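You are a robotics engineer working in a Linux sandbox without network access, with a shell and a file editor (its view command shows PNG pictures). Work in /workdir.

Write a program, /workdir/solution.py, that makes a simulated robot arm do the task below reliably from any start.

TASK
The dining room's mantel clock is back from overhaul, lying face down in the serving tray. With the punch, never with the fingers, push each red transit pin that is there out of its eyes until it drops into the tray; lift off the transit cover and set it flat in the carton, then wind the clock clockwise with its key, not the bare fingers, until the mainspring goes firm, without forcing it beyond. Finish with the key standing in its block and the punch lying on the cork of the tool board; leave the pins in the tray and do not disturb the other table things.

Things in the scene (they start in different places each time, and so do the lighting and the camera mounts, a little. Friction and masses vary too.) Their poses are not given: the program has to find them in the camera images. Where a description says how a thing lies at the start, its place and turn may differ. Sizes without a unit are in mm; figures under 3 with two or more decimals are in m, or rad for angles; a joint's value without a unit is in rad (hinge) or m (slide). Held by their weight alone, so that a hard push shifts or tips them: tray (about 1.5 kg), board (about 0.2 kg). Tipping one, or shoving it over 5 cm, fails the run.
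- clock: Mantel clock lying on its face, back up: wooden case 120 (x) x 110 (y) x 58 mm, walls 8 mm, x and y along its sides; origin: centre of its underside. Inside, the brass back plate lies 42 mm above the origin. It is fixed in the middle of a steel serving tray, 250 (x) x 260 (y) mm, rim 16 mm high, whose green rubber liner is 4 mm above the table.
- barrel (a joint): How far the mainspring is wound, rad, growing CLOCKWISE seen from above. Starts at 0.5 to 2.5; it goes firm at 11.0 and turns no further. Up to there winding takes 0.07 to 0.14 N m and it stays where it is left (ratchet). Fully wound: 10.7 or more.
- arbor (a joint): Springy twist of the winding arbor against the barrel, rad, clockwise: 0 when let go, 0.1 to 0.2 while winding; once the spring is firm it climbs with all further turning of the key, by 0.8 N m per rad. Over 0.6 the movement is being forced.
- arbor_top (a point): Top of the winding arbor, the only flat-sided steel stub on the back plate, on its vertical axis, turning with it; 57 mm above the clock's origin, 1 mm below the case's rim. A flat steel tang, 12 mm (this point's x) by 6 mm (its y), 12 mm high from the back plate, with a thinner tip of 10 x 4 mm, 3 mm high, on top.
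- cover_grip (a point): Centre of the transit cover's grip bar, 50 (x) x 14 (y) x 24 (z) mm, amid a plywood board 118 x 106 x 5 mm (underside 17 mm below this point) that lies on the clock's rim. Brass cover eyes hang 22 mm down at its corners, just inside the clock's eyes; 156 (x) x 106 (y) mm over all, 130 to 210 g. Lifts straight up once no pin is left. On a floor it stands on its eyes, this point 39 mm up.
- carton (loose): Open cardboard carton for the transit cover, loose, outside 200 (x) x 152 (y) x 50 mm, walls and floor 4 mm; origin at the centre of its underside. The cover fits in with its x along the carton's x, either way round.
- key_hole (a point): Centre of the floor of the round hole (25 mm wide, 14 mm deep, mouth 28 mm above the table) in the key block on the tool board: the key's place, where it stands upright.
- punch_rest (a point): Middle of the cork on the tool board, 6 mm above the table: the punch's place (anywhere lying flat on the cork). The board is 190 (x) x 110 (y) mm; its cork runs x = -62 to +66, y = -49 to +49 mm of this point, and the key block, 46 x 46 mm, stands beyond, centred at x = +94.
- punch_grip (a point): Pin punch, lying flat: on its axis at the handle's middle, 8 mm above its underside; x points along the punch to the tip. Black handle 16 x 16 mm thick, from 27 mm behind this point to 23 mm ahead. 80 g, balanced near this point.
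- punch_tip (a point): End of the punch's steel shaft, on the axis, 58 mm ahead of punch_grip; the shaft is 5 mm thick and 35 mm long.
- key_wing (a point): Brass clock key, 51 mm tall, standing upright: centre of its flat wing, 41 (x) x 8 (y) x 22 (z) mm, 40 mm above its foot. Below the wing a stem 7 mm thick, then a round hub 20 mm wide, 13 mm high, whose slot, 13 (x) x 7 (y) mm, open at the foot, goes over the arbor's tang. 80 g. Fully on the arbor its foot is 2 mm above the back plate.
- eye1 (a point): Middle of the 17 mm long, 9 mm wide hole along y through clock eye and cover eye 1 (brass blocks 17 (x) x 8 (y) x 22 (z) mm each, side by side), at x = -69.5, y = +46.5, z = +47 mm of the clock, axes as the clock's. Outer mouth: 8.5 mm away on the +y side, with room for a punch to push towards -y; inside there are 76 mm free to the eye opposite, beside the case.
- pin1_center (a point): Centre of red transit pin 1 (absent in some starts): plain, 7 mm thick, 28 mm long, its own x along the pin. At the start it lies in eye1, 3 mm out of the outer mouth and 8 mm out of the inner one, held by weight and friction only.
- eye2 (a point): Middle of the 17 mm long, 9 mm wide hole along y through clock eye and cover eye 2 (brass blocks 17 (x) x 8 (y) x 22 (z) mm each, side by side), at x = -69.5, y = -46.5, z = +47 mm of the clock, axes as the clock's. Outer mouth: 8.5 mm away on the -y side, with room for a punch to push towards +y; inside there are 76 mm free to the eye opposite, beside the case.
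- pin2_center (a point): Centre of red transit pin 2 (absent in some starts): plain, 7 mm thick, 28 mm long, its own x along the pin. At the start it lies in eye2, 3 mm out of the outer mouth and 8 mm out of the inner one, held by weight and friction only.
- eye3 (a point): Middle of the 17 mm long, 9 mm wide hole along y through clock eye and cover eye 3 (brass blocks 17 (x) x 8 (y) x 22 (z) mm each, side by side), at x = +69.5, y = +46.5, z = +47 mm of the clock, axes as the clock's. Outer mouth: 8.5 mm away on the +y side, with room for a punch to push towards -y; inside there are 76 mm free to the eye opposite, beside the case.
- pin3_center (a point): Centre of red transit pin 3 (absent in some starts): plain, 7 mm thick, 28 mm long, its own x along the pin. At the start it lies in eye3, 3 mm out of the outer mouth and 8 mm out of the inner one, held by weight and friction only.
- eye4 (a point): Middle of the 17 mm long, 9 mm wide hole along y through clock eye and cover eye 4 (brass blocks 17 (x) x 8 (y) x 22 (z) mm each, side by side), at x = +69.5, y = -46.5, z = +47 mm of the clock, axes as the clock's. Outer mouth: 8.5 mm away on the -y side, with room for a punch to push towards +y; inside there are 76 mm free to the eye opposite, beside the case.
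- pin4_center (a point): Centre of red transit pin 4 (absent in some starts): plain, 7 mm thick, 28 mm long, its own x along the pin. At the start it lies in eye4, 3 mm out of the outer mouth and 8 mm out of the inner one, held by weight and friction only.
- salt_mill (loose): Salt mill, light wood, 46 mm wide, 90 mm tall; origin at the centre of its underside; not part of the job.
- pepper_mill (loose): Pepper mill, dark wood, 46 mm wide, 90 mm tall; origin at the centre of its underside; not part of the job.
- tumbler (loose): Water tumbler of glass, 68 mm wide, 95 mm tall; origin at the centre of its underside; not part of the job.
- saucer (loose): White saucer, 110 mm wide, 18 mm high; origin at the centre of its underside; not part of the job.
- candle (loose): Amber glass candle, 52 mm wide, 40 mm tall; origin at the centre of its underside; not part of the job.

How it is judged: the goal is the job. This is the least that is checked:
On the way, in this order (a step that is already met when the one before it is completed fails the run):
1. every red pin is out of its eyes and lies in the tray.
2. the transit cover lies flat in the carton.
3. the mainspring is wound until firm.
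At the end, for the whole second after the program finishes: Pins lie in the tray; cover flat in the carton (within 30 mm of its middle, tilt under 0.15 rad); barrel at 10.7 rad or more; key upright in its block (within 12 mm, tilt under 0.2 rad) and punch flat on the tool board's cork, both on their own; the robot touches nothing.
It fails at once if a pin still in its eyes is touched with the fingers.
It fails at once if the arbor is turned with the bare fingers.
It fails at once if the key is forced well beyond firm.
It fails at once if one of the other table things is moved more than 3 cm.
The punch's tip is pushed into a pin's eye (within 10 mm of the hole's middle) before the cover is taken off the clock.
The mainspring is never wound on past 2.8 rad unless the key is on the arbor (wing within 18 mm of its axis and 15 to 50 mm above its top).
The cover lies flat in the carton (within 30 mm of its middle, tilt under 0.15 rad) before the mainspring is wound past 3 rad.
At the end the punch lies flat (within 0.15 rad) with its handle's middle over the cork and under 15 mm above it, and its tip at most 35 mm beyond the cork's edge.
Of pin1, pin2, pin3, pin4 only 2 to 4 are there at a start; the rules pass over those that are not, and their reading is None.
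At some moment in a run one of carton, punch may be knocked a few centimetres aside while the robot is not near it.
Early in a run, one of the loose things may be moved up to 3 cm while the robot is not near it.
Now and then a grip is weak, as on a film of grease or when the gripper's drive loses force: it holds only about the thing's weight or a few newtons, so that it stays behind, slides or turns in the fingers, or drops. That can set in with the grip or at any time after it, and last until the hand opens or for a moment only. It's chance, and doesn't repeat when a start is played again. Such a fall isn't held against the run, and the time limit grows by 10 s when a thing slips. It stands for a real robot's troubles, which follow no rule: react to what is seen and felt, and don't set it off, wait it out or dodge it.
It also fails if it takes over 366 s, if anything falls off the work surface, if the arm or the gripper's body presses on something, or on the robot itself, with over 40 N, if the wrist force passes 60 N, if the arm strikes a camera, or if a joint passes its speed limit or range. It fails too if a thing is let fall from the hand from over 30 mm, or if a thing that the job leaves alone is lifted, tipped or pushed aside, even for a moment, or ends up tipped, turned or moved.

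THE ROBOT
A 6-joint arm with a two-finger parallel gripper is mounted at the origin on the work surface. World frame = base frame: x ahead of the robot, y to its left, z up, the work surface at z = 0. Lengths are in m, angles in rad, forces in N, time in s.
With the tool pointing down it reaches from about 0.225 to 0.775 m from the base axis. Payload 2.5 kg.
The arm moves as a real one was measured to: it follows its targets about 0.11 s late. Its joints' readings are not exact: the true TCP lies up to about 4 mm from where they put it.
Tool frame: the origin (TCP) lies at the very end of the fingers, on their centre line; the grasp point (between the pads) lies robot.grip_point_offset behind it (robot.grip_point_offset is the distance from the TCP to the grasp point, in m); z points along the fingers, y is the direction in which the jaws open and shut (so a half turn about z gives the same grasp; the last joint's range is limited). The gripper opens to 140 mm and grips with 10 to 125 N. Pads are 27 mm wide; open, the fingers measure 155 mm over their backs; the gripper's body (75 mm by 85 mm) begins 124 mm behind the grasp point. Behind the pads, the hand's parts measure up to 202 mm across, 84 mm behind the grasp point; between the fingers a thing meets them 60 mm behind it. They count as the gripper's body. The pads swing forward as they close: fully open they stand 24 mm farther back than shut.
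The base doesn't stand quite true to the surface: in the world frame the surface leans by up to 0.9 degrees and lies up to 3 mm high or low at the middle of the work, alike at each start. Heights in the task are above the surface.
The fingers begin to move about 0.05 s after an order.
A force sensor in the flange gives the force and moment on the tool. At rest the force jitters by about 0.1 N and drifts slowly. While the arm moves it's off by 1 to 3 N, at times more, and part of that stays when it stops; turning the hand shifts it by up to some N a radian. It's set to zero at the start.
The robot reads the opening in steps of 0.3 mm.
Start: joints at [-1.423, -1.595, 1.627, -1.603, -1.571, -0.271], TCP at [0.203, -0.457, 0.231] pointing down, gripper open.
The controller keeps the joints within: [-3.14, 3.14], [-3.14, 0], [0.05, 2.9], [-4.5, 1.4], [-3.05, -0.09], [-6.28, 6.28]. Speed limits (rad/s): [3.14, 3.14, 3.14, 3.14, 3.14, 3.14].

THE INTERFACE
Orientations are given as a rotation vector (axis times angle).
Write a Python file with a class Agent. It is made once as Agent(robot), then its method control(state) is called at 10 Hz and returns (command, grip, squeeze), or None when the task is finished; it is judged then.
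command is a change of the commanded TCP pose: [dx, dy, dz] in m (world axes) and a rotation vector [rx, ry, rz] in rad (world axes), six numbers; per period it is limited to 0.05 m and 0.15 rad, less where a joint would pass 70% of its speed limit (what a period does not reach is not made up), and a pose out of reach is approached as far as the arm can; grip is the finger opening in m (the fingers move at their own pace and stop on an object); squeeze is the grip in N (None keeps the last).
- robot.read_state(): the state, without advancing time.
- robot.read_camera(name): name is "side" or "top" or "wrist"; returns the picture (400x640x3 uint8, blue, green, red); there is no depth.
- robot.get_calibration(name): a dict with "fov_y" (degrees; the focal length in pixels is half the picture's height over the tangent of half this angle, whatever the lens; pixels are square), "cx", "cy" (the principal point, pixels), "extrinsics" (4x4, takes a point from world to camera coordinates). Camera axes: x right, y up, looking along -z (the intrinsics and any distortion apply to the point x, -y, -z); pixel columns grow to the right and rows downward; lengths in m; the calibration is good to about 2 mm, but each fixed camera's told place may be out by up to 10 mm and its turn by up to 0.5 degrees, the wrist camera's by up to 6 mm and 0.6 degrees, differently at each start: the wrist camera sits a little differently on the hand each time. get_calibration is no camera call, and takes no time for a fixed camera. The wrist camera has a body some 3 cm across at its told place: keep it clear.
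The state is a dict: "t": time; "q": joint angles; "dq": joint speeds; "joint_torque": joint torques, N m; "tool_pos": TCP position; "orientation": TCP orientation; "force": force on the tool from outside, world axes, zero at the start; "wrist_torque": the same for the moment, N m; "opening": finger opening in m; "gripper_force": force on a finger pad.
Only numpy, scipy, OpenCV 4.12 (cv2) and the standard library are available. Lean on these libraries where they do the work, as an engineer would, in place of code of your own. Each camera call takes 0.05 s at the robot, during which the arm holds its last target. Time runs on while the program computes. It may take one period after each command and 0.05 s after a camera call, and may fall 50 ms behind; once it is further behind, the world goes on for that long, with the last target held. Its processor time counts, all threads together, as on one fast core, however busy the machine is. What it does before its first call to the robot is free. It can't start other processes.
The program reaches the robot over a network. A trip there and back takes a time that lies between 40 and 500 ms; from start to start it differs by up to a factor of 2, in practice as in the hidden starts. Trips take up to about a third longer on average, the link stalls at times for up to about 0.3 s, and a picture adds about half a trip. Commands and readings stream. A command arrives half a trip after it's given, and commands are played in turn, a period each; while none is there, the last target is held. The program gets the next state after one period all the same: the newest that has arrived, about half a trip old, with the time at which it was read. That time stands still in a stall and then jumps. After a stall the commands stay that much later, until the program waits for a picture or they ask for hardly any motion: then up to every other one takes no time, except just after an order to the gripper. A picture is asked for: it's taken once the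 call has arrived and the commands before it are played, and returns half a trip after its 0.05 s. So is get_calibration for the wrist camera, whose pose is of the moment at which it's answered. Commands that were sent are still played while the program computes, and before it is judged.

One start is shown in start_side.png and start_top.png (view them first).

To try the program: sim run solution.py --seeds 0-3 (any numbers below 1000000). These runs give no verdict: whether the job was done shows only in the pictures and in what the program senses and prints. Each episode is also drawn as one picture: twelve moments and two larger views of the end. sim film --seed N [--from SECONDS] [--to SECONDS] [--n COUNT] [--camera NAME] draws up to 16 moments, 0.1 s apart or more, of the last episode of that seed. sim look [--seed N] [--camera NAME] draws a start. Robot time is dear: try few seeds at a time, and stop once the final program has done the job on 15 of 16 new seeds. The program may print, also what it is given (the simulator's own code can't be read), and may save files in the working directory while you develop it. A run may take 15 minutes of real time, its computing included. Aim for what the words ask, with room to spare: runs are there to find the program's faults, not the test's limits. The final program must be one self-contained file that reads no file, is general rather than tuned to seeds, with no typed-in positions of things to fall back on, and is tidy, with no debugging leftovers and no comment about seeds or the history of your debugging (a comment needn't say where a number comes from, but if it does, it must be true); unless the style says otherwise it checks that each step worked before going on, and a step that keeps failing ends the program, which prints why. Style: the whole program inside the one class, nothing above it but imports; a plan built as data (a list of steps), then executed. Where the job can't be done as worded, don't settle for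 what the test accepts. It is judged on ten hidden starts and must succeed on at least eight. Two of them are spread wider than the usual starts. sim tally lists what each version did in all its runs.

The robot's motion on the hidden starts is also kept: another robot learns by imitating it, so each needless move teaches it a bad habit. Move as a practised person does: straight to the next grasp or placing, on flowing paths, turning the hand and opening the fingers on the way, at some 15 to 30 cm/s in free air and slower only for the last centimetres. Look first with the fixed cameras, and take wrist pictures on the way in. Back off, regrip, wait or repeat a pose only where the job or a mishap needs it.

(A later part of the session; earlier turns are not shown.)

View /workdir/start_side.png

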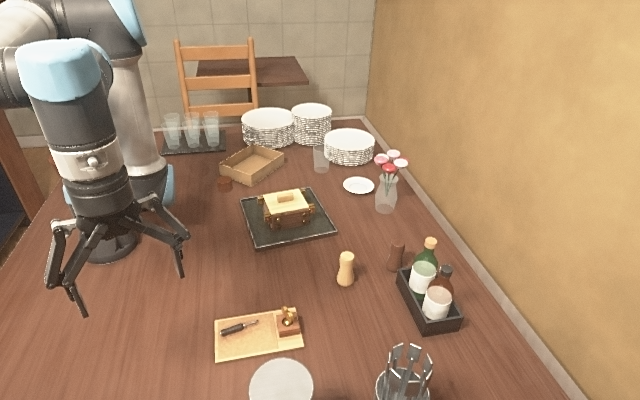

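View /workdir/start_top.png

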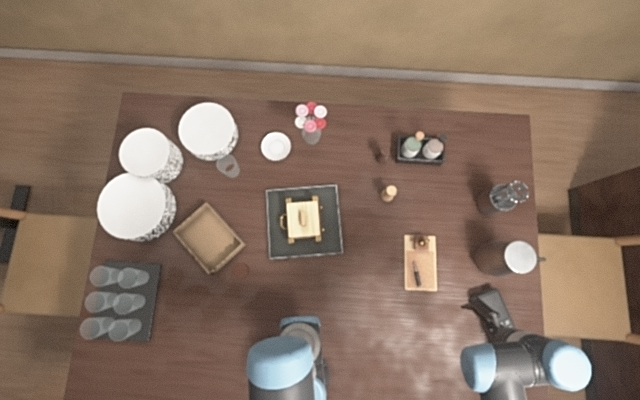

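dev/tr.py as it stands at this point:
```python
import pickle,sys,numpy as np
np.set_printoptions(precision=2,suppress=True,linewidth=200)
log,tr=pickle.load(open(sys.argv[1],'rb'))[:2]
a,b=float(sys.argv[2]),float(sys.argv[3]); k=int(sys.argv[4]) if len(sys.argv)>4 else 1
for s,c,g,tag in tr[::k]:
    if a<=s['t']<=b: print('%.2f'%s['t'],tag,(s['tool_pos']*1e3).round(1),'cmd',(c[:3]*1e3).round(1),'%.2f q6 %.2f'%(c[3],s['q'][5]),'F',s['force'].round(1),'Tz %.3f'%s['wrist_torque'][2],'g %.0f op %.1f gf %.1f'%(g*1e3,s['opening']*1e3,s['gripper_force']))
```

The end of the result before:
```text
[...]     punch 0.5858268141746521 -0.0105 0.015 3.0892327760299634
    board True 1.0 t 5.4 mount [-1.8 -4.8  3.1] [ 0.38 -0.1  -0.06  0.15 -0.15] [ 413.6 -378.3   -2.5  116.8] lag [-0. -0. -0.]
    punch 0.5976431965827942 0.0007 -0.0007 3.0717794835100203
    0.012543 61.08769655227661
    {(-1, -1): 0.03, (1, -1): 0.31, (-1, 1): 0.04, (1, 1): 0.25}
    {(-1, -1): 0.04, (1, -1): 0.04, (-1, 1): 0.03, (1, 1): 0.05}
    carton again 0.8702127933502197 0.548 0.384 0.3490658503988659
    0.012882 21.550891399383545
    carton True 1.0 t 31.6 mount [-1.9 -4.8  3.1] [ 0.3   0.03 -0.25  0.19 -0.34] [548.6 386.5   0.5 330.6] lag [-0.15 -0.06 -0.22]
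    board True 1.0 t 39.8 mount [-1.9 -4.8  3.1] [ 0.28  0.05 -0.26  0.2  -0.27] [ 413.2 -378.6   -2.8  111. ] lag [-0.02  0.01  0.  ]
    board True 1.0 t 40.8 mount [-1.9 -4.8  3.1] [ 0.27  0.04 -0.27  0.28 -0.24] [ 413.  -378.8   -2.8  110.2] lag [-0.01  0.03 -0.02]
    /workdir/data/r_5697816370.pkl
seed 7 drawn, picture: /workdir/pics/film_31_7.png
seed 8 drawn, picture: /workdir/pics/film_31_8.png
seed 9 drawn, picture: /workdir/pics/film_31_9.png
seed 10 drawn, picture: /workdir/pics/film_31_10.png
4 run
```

```bash
cd /workdir; python3 - <<'E'
import pickle,cv2,numpy as np
rows=[]
for f in ['5698384391','5739077574','5697816370']:
    log=pickle.load(open(f'data/r_{f}.pkl','rb'))[0]
    z=lambda i,x,y,w,h:cv2.resize(log[i]['img'][y:y+h,x:x+w],(480,480),interpolation=cv2.INTER_CUBIC)
    rows.append(np.hstack([z(-6,170,30,300,300),z(-3,220,20,200,200),z(-2,270,80,100,100),z(-1,270,130,100,100)]))
cv2.imwrite('m.png',np.vstack(rows))
E
```

View /workdir/m.png

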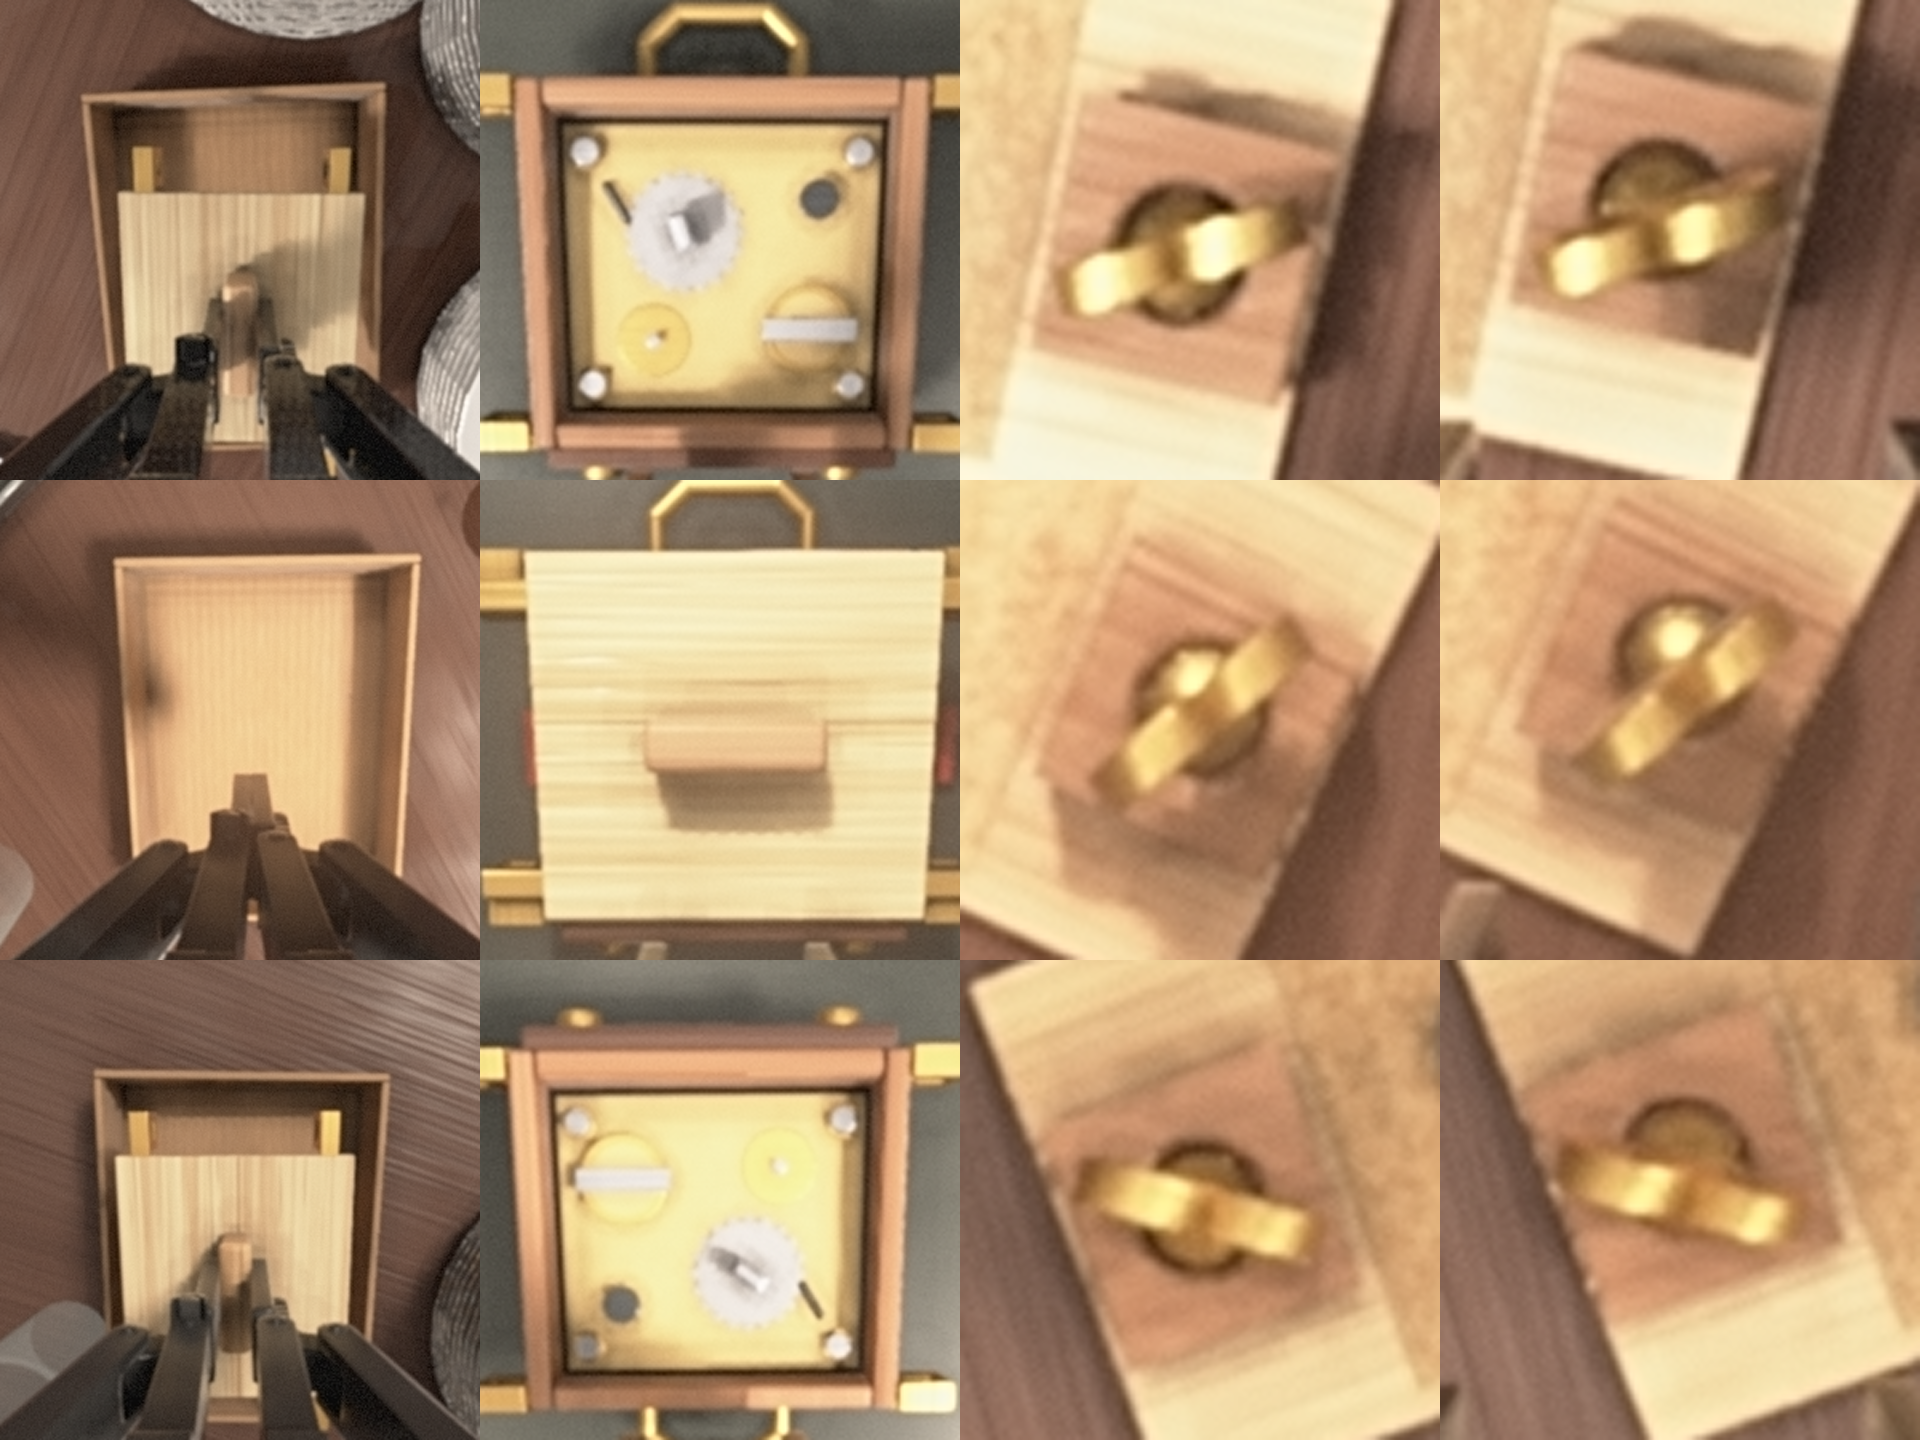

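```bash
cd /workdir; python3 dev/tr.py data/r_5739077574.pkl 36.3 39.5; cat > dev/off.py <<'E'
import pickle,sys,numpy as np,cv2,glob
np.set_printoptions(precision=3,suppress=True,linewidth=200)
def load(f):
    try:
        out=[];h=open(f,'rb')
        while 1: out.append(pickle.load(h))
    except EOFError: pass
    if isinstance(out[0],tuple): return out[0]
    return [o for o in out if isinstance(o,dict)],[t for o in out if isinstance(o,list) for t in o]
def agent(src='/workdir/dev/core.py'):
    g={};exec(open(src).read(),g);return g['Agent'](None)
def at(A,log,i):
    w=[l for l in log if l['name']=='wrist' and 'cal' in l][0]
    A.told_view=A.lens(w['cal'],w['img'])@w['cal']['extrinsics']@A.frame(w['st']['tool_pos'],w['st']['orientation'])
    l=log[i];A.picture=l['img'];A.state=l['st'];A.hand=A.frame(l['st']['tool_pos'],l['st']['orientation']);A.belief=l['belief'].copy();A.spread=l['spread'].copy();A.target=l['cmd']
E
cd dev; python3 - <<'E'
from off import *
A=agent();rows=[]
for f in ['5698384391','5697816370']:
    log,_=load(f'../data/r_{f}.pkl');r=[]
    for i in (-4,-3):
        at(A,log,i);v=A.world_view()@A.body('clock')
        p=A.flatten(A.picture,v,.044,(.06,.06),.0005);m=cv2.GaussianBlur(p[...,1]-p[...,0],(0,0),1)
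        s=A.match(m,.0005,[(0,0,.028,.028,-1)],.022,[0]);print(s)
        for z in(.044,.057):
            p=A.flatten(A.picture,v@A.frame((s[1],s[2],0)),z,(.024,.024),.0001);r.append(np.clip((p-60)*1.3,0,255).astype('u1'))
    rows.append(np.hstack(r))
cv2.imwrite('../m.png',np.vstack(rows))
E
```

View /workdir/m.png

```text
36.38 rel [583.3 -23.  111.8] cmd [588.6  -4.3  76.4] 3.34 q6 -3.61 F [-2.9 -1.3  0.4] Tz -0.046 g 40 op 40.0 gf 0.0
36.45 rel [585.9 -13.7 106. ] cmd [588.6  -4.3  72.3] 3.34 q6 -3.59 F [-4.  -1.6 -0.2] Tz -0.066 g 40 op 40.0 gf 0.0
36.45 rel [585.9 -13.7 106. ] cmd [588.6  -4.3  70.2] 3.34 q6 -3.59 F [-4.  -1.6 -0.2] Tz -0.066 g 40 op 40.0 gf 0.0
36.67 rel [588.2  -4.5  85.4] cmd [588.6  -4.3  69.6] 3.34 q6 -3.57 F [-4.  -1.2 -2.9] Tz -0.056 g 40 op 40.0 gf 0.0
36.77 gc [588.4  -4.3  83.2] cmd [588.6  -4.3  69.6] 3.34 q6 -3.57 F [-3.5 -1.5 -0.4] Tz -0.071 g 0 op 40.0 gf 0.0
36.88 gc [588.7  -4.3  79.4] cmd [588.6  -4.3  69.6] 3.34 q6 -3.57 F [-2.9 -1.5 -0.2] Tz -0.053 g 0 op 40.0 gf 0.0
36.98 gc [588.6  -4.3  74.5] cmd [588.6  -4.3  69.6] 3.34 q6 -3.57 F [-3.2 -1.8 -0.5] Tz -0.058 g 0 op 40.0 gf 0.0
37.07 gc [588.5  -4.3  71.6] cmd [588.6  -4.3  69.6] 3.34 q6 -3.57 F [-3.4 -1.4  0. ] Tz -0.044 g 0 op 40.0 gf 0.0
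37.17 gc [588.5  -4.3  70. ] cmd [588.6  -4.3  69.6] 3.34 q6 -3.57 F [-3.8 -1.1 -0.2] Tz -0.052 g 0 op 40.0 gf 0.0
37.27 gc [588.5  -4.3  69.7] cmd [588.6  -4.3  69.6] 3.34 q6 -3.57 F [-3.3 -1.1  0. ] Tz -0.053 g 0 op 17.6 gf 0.0
37.38 gc [588.7  -4.4  69.8] cmd [588.6  -4.3  69.6] 3.34 q6 -3.57 F [-3.1 -1.8  2. ] Tz -0.035 g 0 op 12.9 gf 21.6
37.48 lift [588.7  -4.4  69.8] cmd [588.6  -4.3  70.4] 3.34 q6 -3.57 F [-3.3 -2.3  2. ] Tz -0.017 g 0 op 12.9 gf 21.6
37.58 lift [588.7  -4.4  69.7] cmd [588.6  -4.3  72.6] 3.34 q6 -3.57 F [-3.3 -1.5  0.7] Tz -0.049 g 0 op 13.6 gf 7.3
37.67 lift [588.6  -4.4  69.7] cmd [588.6  -4.3  76.4] 3.34 q6 -3.57 F [-3.3 -1.4  0.9] Tz -0.055 g 0 op 13.9 gf 6.4
37.77 lift [588.6  -4.3  69.7] cmd [588.6  -4.3  81.6] 3.34 q6 -3.57 F [-3.2 -1.7  0.3] Tz -0.049 g 0 op 13.9 gf 6.3
37.88 lift [588.5  -4.3  70.1] cmd [588.6  -4.3  87.6] 3.34 q6 -3.57 F [-3.1 -1.5 -0.6] Tz -0.062 g 0 op 13.6 gf 5.5
37.98 lift [588.5  -4.3  71.5] cmd [588.6  -4.3  95.4] 3.34 q6 -3.57 F [-2.2 -2.  -0.6] Tz -0.065 g 0 op 13.6 gf 5.4
38.08 lift [588.5  -4.3  74.5] cmd [588.6  -4.3 106.6] 3.34 q6 -3.57 F [-3.3 -1.7 -0.8] Tz -0.051 g 0 op 13.6 gf 5.4
38.17 lift [588.5  -4.3  79. ] cmd [587.7  -1.9 119.5] 3.34 q6 -3.57 F [-3.5 -0.7 -2. ] Tz -0.057 g 0 op 13.6 gf 6.1
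38.28 lift [588.5  -4.3  85.1] cmd [584.9   6.  131.3] 3.36 q6 -3.57 F [-3.  -1.2 -1.3] Tz -0.053 g 0 op 13.6 gf 6.2
38.38 lift [588.5  -4.3  91.5] cmd [579.7  20.3 139.9] 3.40 q6 -3.57 F [-2.7 -1.2 -1. ] Tz -0.047 g 0 op 5.1 gf 0.0
38.48 lift [588.5  -4.3 101.1] cmd [572.3  41.  143.3] 3.46 q6 -3.57 F [-2.5 -1.9 -1.1] Tz -0.066 g 0 op 0.0 gf 0.0
38.58 lift [588.1  -2.9 112.9] cmd [563.4  65.6 143.6] 3.53 q6 -3.57 F [-2.3 -3.  -1.1] Tz -0.062 g 0 op 0.0 gf 0.0
38.67 lift [586.2   2.4 125.1] cmd [554.3  91.  143.2] 3.60 q6 -3.58 F [-2.1 -2.  -0. ] Tz -0.059 g 0 op 0.0 gf 0.0
38.78 lift [581.9  14.8 135.9] cmd [545.1 116.4 142.8] 3.67 q6 -3.60 F [-1.7 -3.4  1. ] Tz -0.056 g 0 op 0.0 gf 0.0
38.88 lift [576.1  31.  141.1] cmd [536.  141.8 142.4] 3.74 q6 -3.61 F [-3.3 -2.6 -0.8] Tz -0.063 g 0 op 0.0 gf 0.0
38.98 lift [568.2  53.4 143.2] cmd [526.9 167.2 142.1] 3.81 q6 -3.64 F [-4.3 -2.7 -0.2] Tz -0.059 g 0 op 0.0 gf 0.0
39.08 lift [559.2  78.2 143.4] cmd [517.7 192.6 141.7] 3.88 q6 -3.66 F [-3.7 -2.2  1.2] Tz -0.062 g 0 op 0.0 gf 0.0
39.17 lift [550.1 103.5 143. ] cmd [508.6 218.  141.3] 3.95 q6 -3.69 F [-3.  -2.6 -0.6] Tz -0.047 g 0 op 0.0 gf 0.0
39.27 lift [541.  128.9 142.7] cmd [499.4 243.4 140.9] 4.02 q6 -3.71 F [-2.5 -1.3 -0.9] Tz -0.040 g 0 op 0.0 gf 0.0
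39.38 lift [531.9 154.3 142.4] cmd [490.9 267.1 139.3] 4.08 q6 -3.73 F [-2.8 -0.8 -0. ] Tz -0.042 g 0 op 0.0 gf 0.0
39.48 lift [522.7 179.7 141.9] cmd [484.1 286.1 133.9] 4.13 q6 -3.75 F [-2.9 -2.1  0.1] Tz -0.033 g 0 op 0.0 gf 0.0
[ 0.814 -0.013  0.011  0.   ]
[ 0.815 -0.012  0.013  0.   ]
[ 0.819 -0.013  0.011  0.   ]
[ 0.82  -0.013  0.011  0.   ]
```

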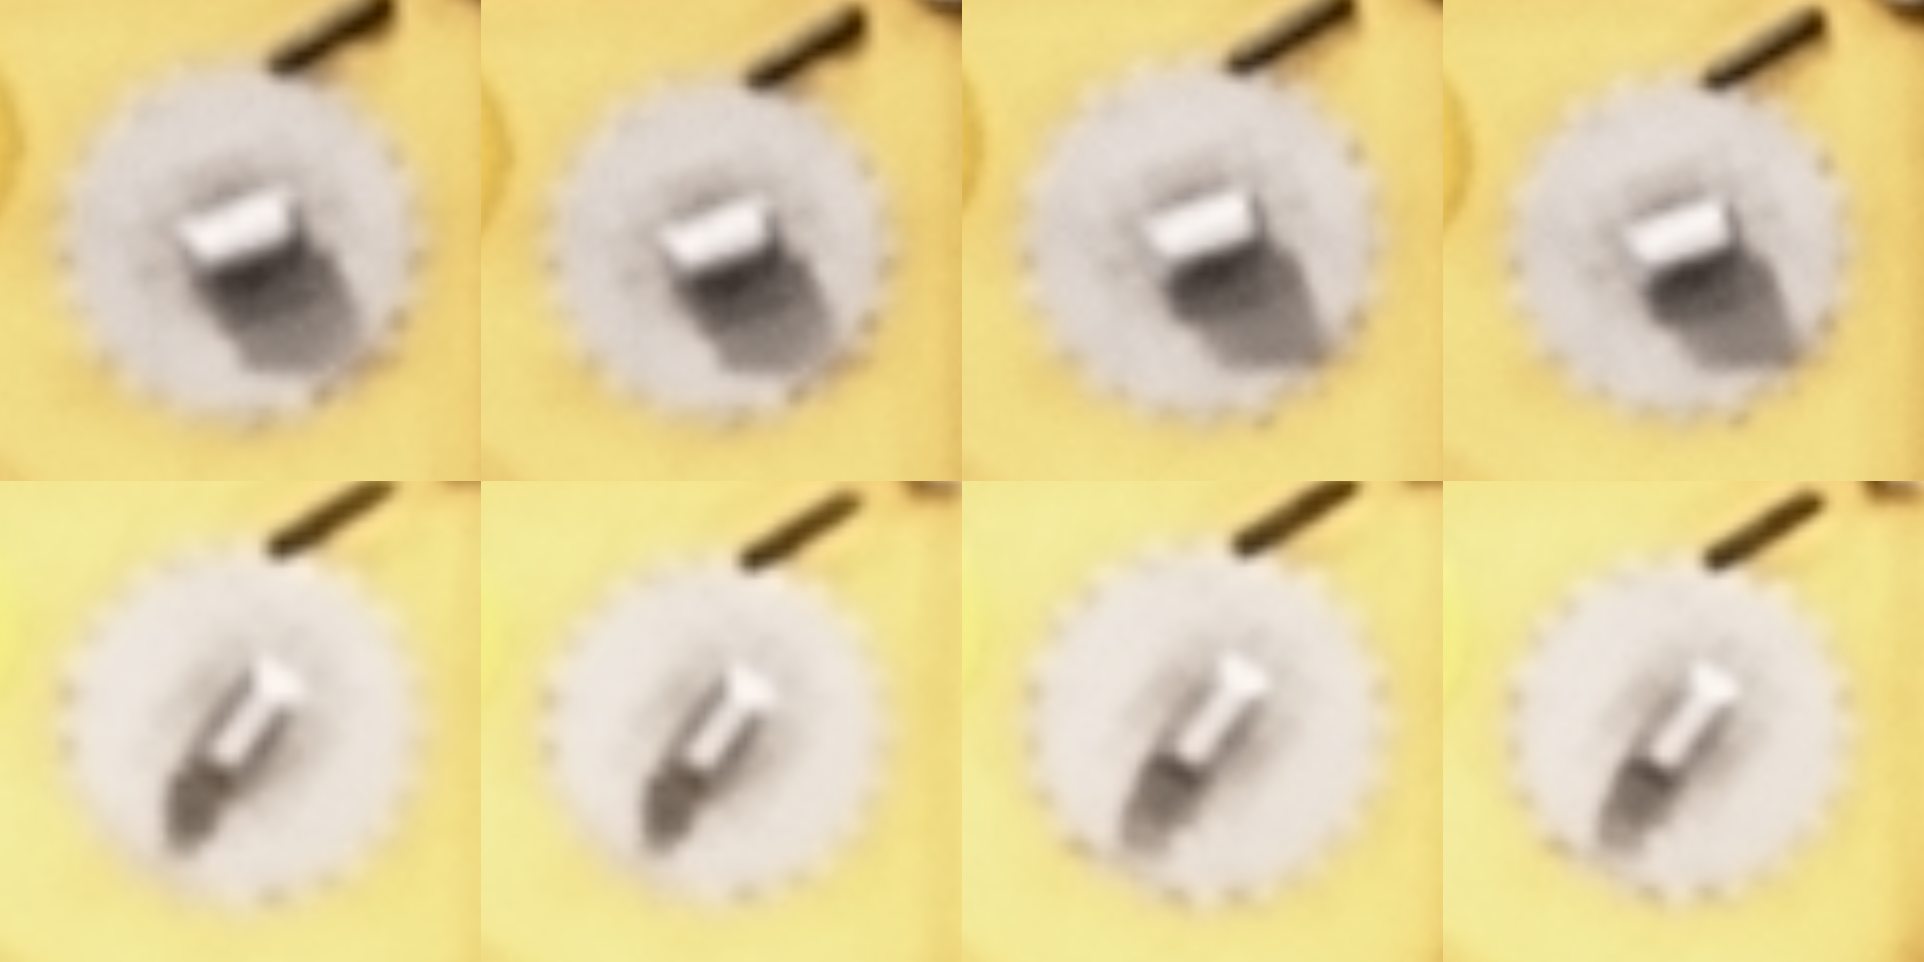

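```bash
cd /workdir; sim film --seed 7 --from 30 --to 37 --n 12 --camera top; cd dev; python3 - <<'E'
from off import *
A=agent();ims=[]
for f in sorted(glob.glob('../data/p0*')):
    d=pickle.load(open(f,'rb'));pic=d['top'];v=A.lens(d['top_cal'],pic)@d['top_cal']['extrinsics']
    s,x,y,a=A.spot(pic,v,'board');F=A.frame((x,y,0),(0,0,a))
    p=A.flatten(pic,v@F,.006,(.09,.05),.002);red=(p[...,2]-p[...,1])/(p[...,2]+p[...,1])
    fl=lambda r:np.median(np.r_[red[r,2:10],red[r,-10:-2]])
    o=[round(float(fl(slice(6,20))-fl(slice(-17,-3))),3)]
    p=A.flatten(pic,v@F@A.frame((-.022,0,0)),.014,(.1,.09),.002)
    for feat in (p[...,1]-p[...,0],p[...,2]-p[...,0],p[...,2]):
        m=np.clip(feat/np.median(feat[25:75,25:65]),0,1); m[:17]=1;m[86:]=1;m[:,:21]=1;m[:,-21:]=1
        B=[(-.002,0,.05,.016,-1),(.04,0,.036,.006,-.8)]
        r=A.match(m,.002,B,.062,np.radians(np.arange(0,360,6))); r2=A.match(m,.002,B,.062,r[3]+np.pi+np.radians([-6,0,6]))
        o.append((round(np.degrees(r[3])),round(r[0],2),round(r[0]-r2[0],2)))
    print([tuple(map(float,i)) if isinstance(i,tuple) else i for i in o]); ims.append(cv2.resize(p.astype('u1'),None,fx=2.5,fy=2.5))
cv2.imwrite('../m.png',np.vstack([np.hstack(ims[:8]),np.hstack(ims[8:])]))
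E
```

View /workdir/m.png

```text
picture: /workdir/pics/part_0_7.png
[0.011, (138.0, 0.81, 0.04), (138.0, 0.81, 0.04), (144.0, 0.86, 0.05)]
[0.03, (132.0, 0.83, 0.06), (132.0, 0.83, 0.06), (132.0, 0.88, 0.06)]
[0.014, (126.0, 0.83, 0.05), (126.0, 0.83, 0.04), (132.0, 0.86, 0.07)]
[0.054, (318.0, 0.79, 0.05), (318.0, 0.78, 0.06), (318.0, 0.73, 0.07)]
[-0.0, (18.0, 0.49, 0.07), (162.0, 0.45, 0.03), (18.0, 0.45, 0.05)]
[0.008, (354.0, 0.82, 0.06), (354.0, 0.83, 0.05), (354.0, 0.88, 0.06)]
[-0.004, (60.0, 0.83, 0.06), (60.0, 0.83, 0.07), (54.0, 0.83, 0.07)]
[0.027, (246.0, 0.8, 0.04), (246.0, 0.82, 0.04), (246.0, 0.75, 0.05)]
[0.024, (24.0, 0.8, 0.04), (24.0, 0.78, 0.02), (30.0, 0.89, 0.05)]
[0.017, (174.0, 0.82, 0.03), (174.0, 0.83, 0.04), (174.0, 0.89, 0.05)]
[0.004, (156.0, 0.82, 0.04), (156.0, 0.84, 0.04), (156.0, 0.86, 0.05)]
[0.011, (12.0, 0.86, 0.06), (12.0, 0.81, 0.04), (12.0, 0.9, 0.06)]
[0.019, (126.0, 0.75, 0.06), (126.0, 0.81, 0.06), (306.0, 0.7, 0.01)]
[0.015, (12.0, 0.8, 0.06), (12.0, 0.79, 0.06), (6.0, 0.78, 0.04)]
[0.036, (48.0, 0.7, 0.04), (42.0, 0.7, 0.04), (48.0, 0.68, 0.05)]
[0.034, (0.0, 0.79, 0.05), (0.0, 0.81, 0.04), (6.0, 0.87, 0.06)]
```

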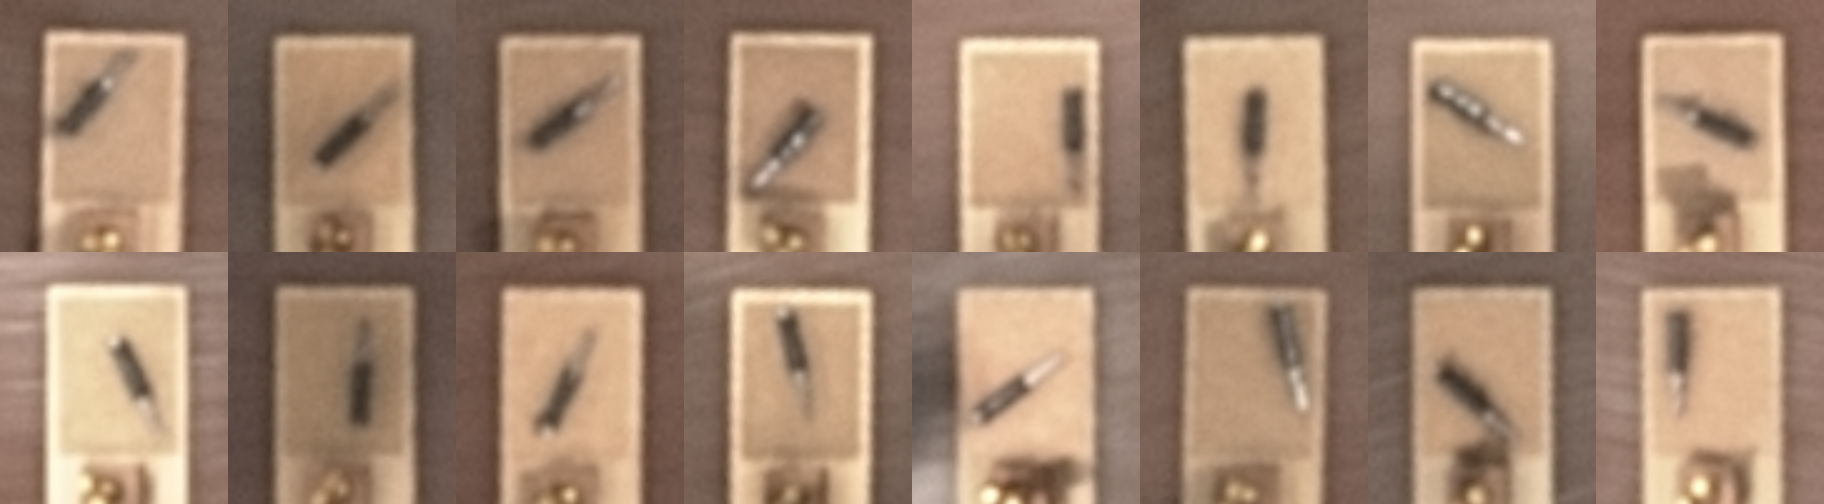

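View /workdir/pics/part_0_7.png

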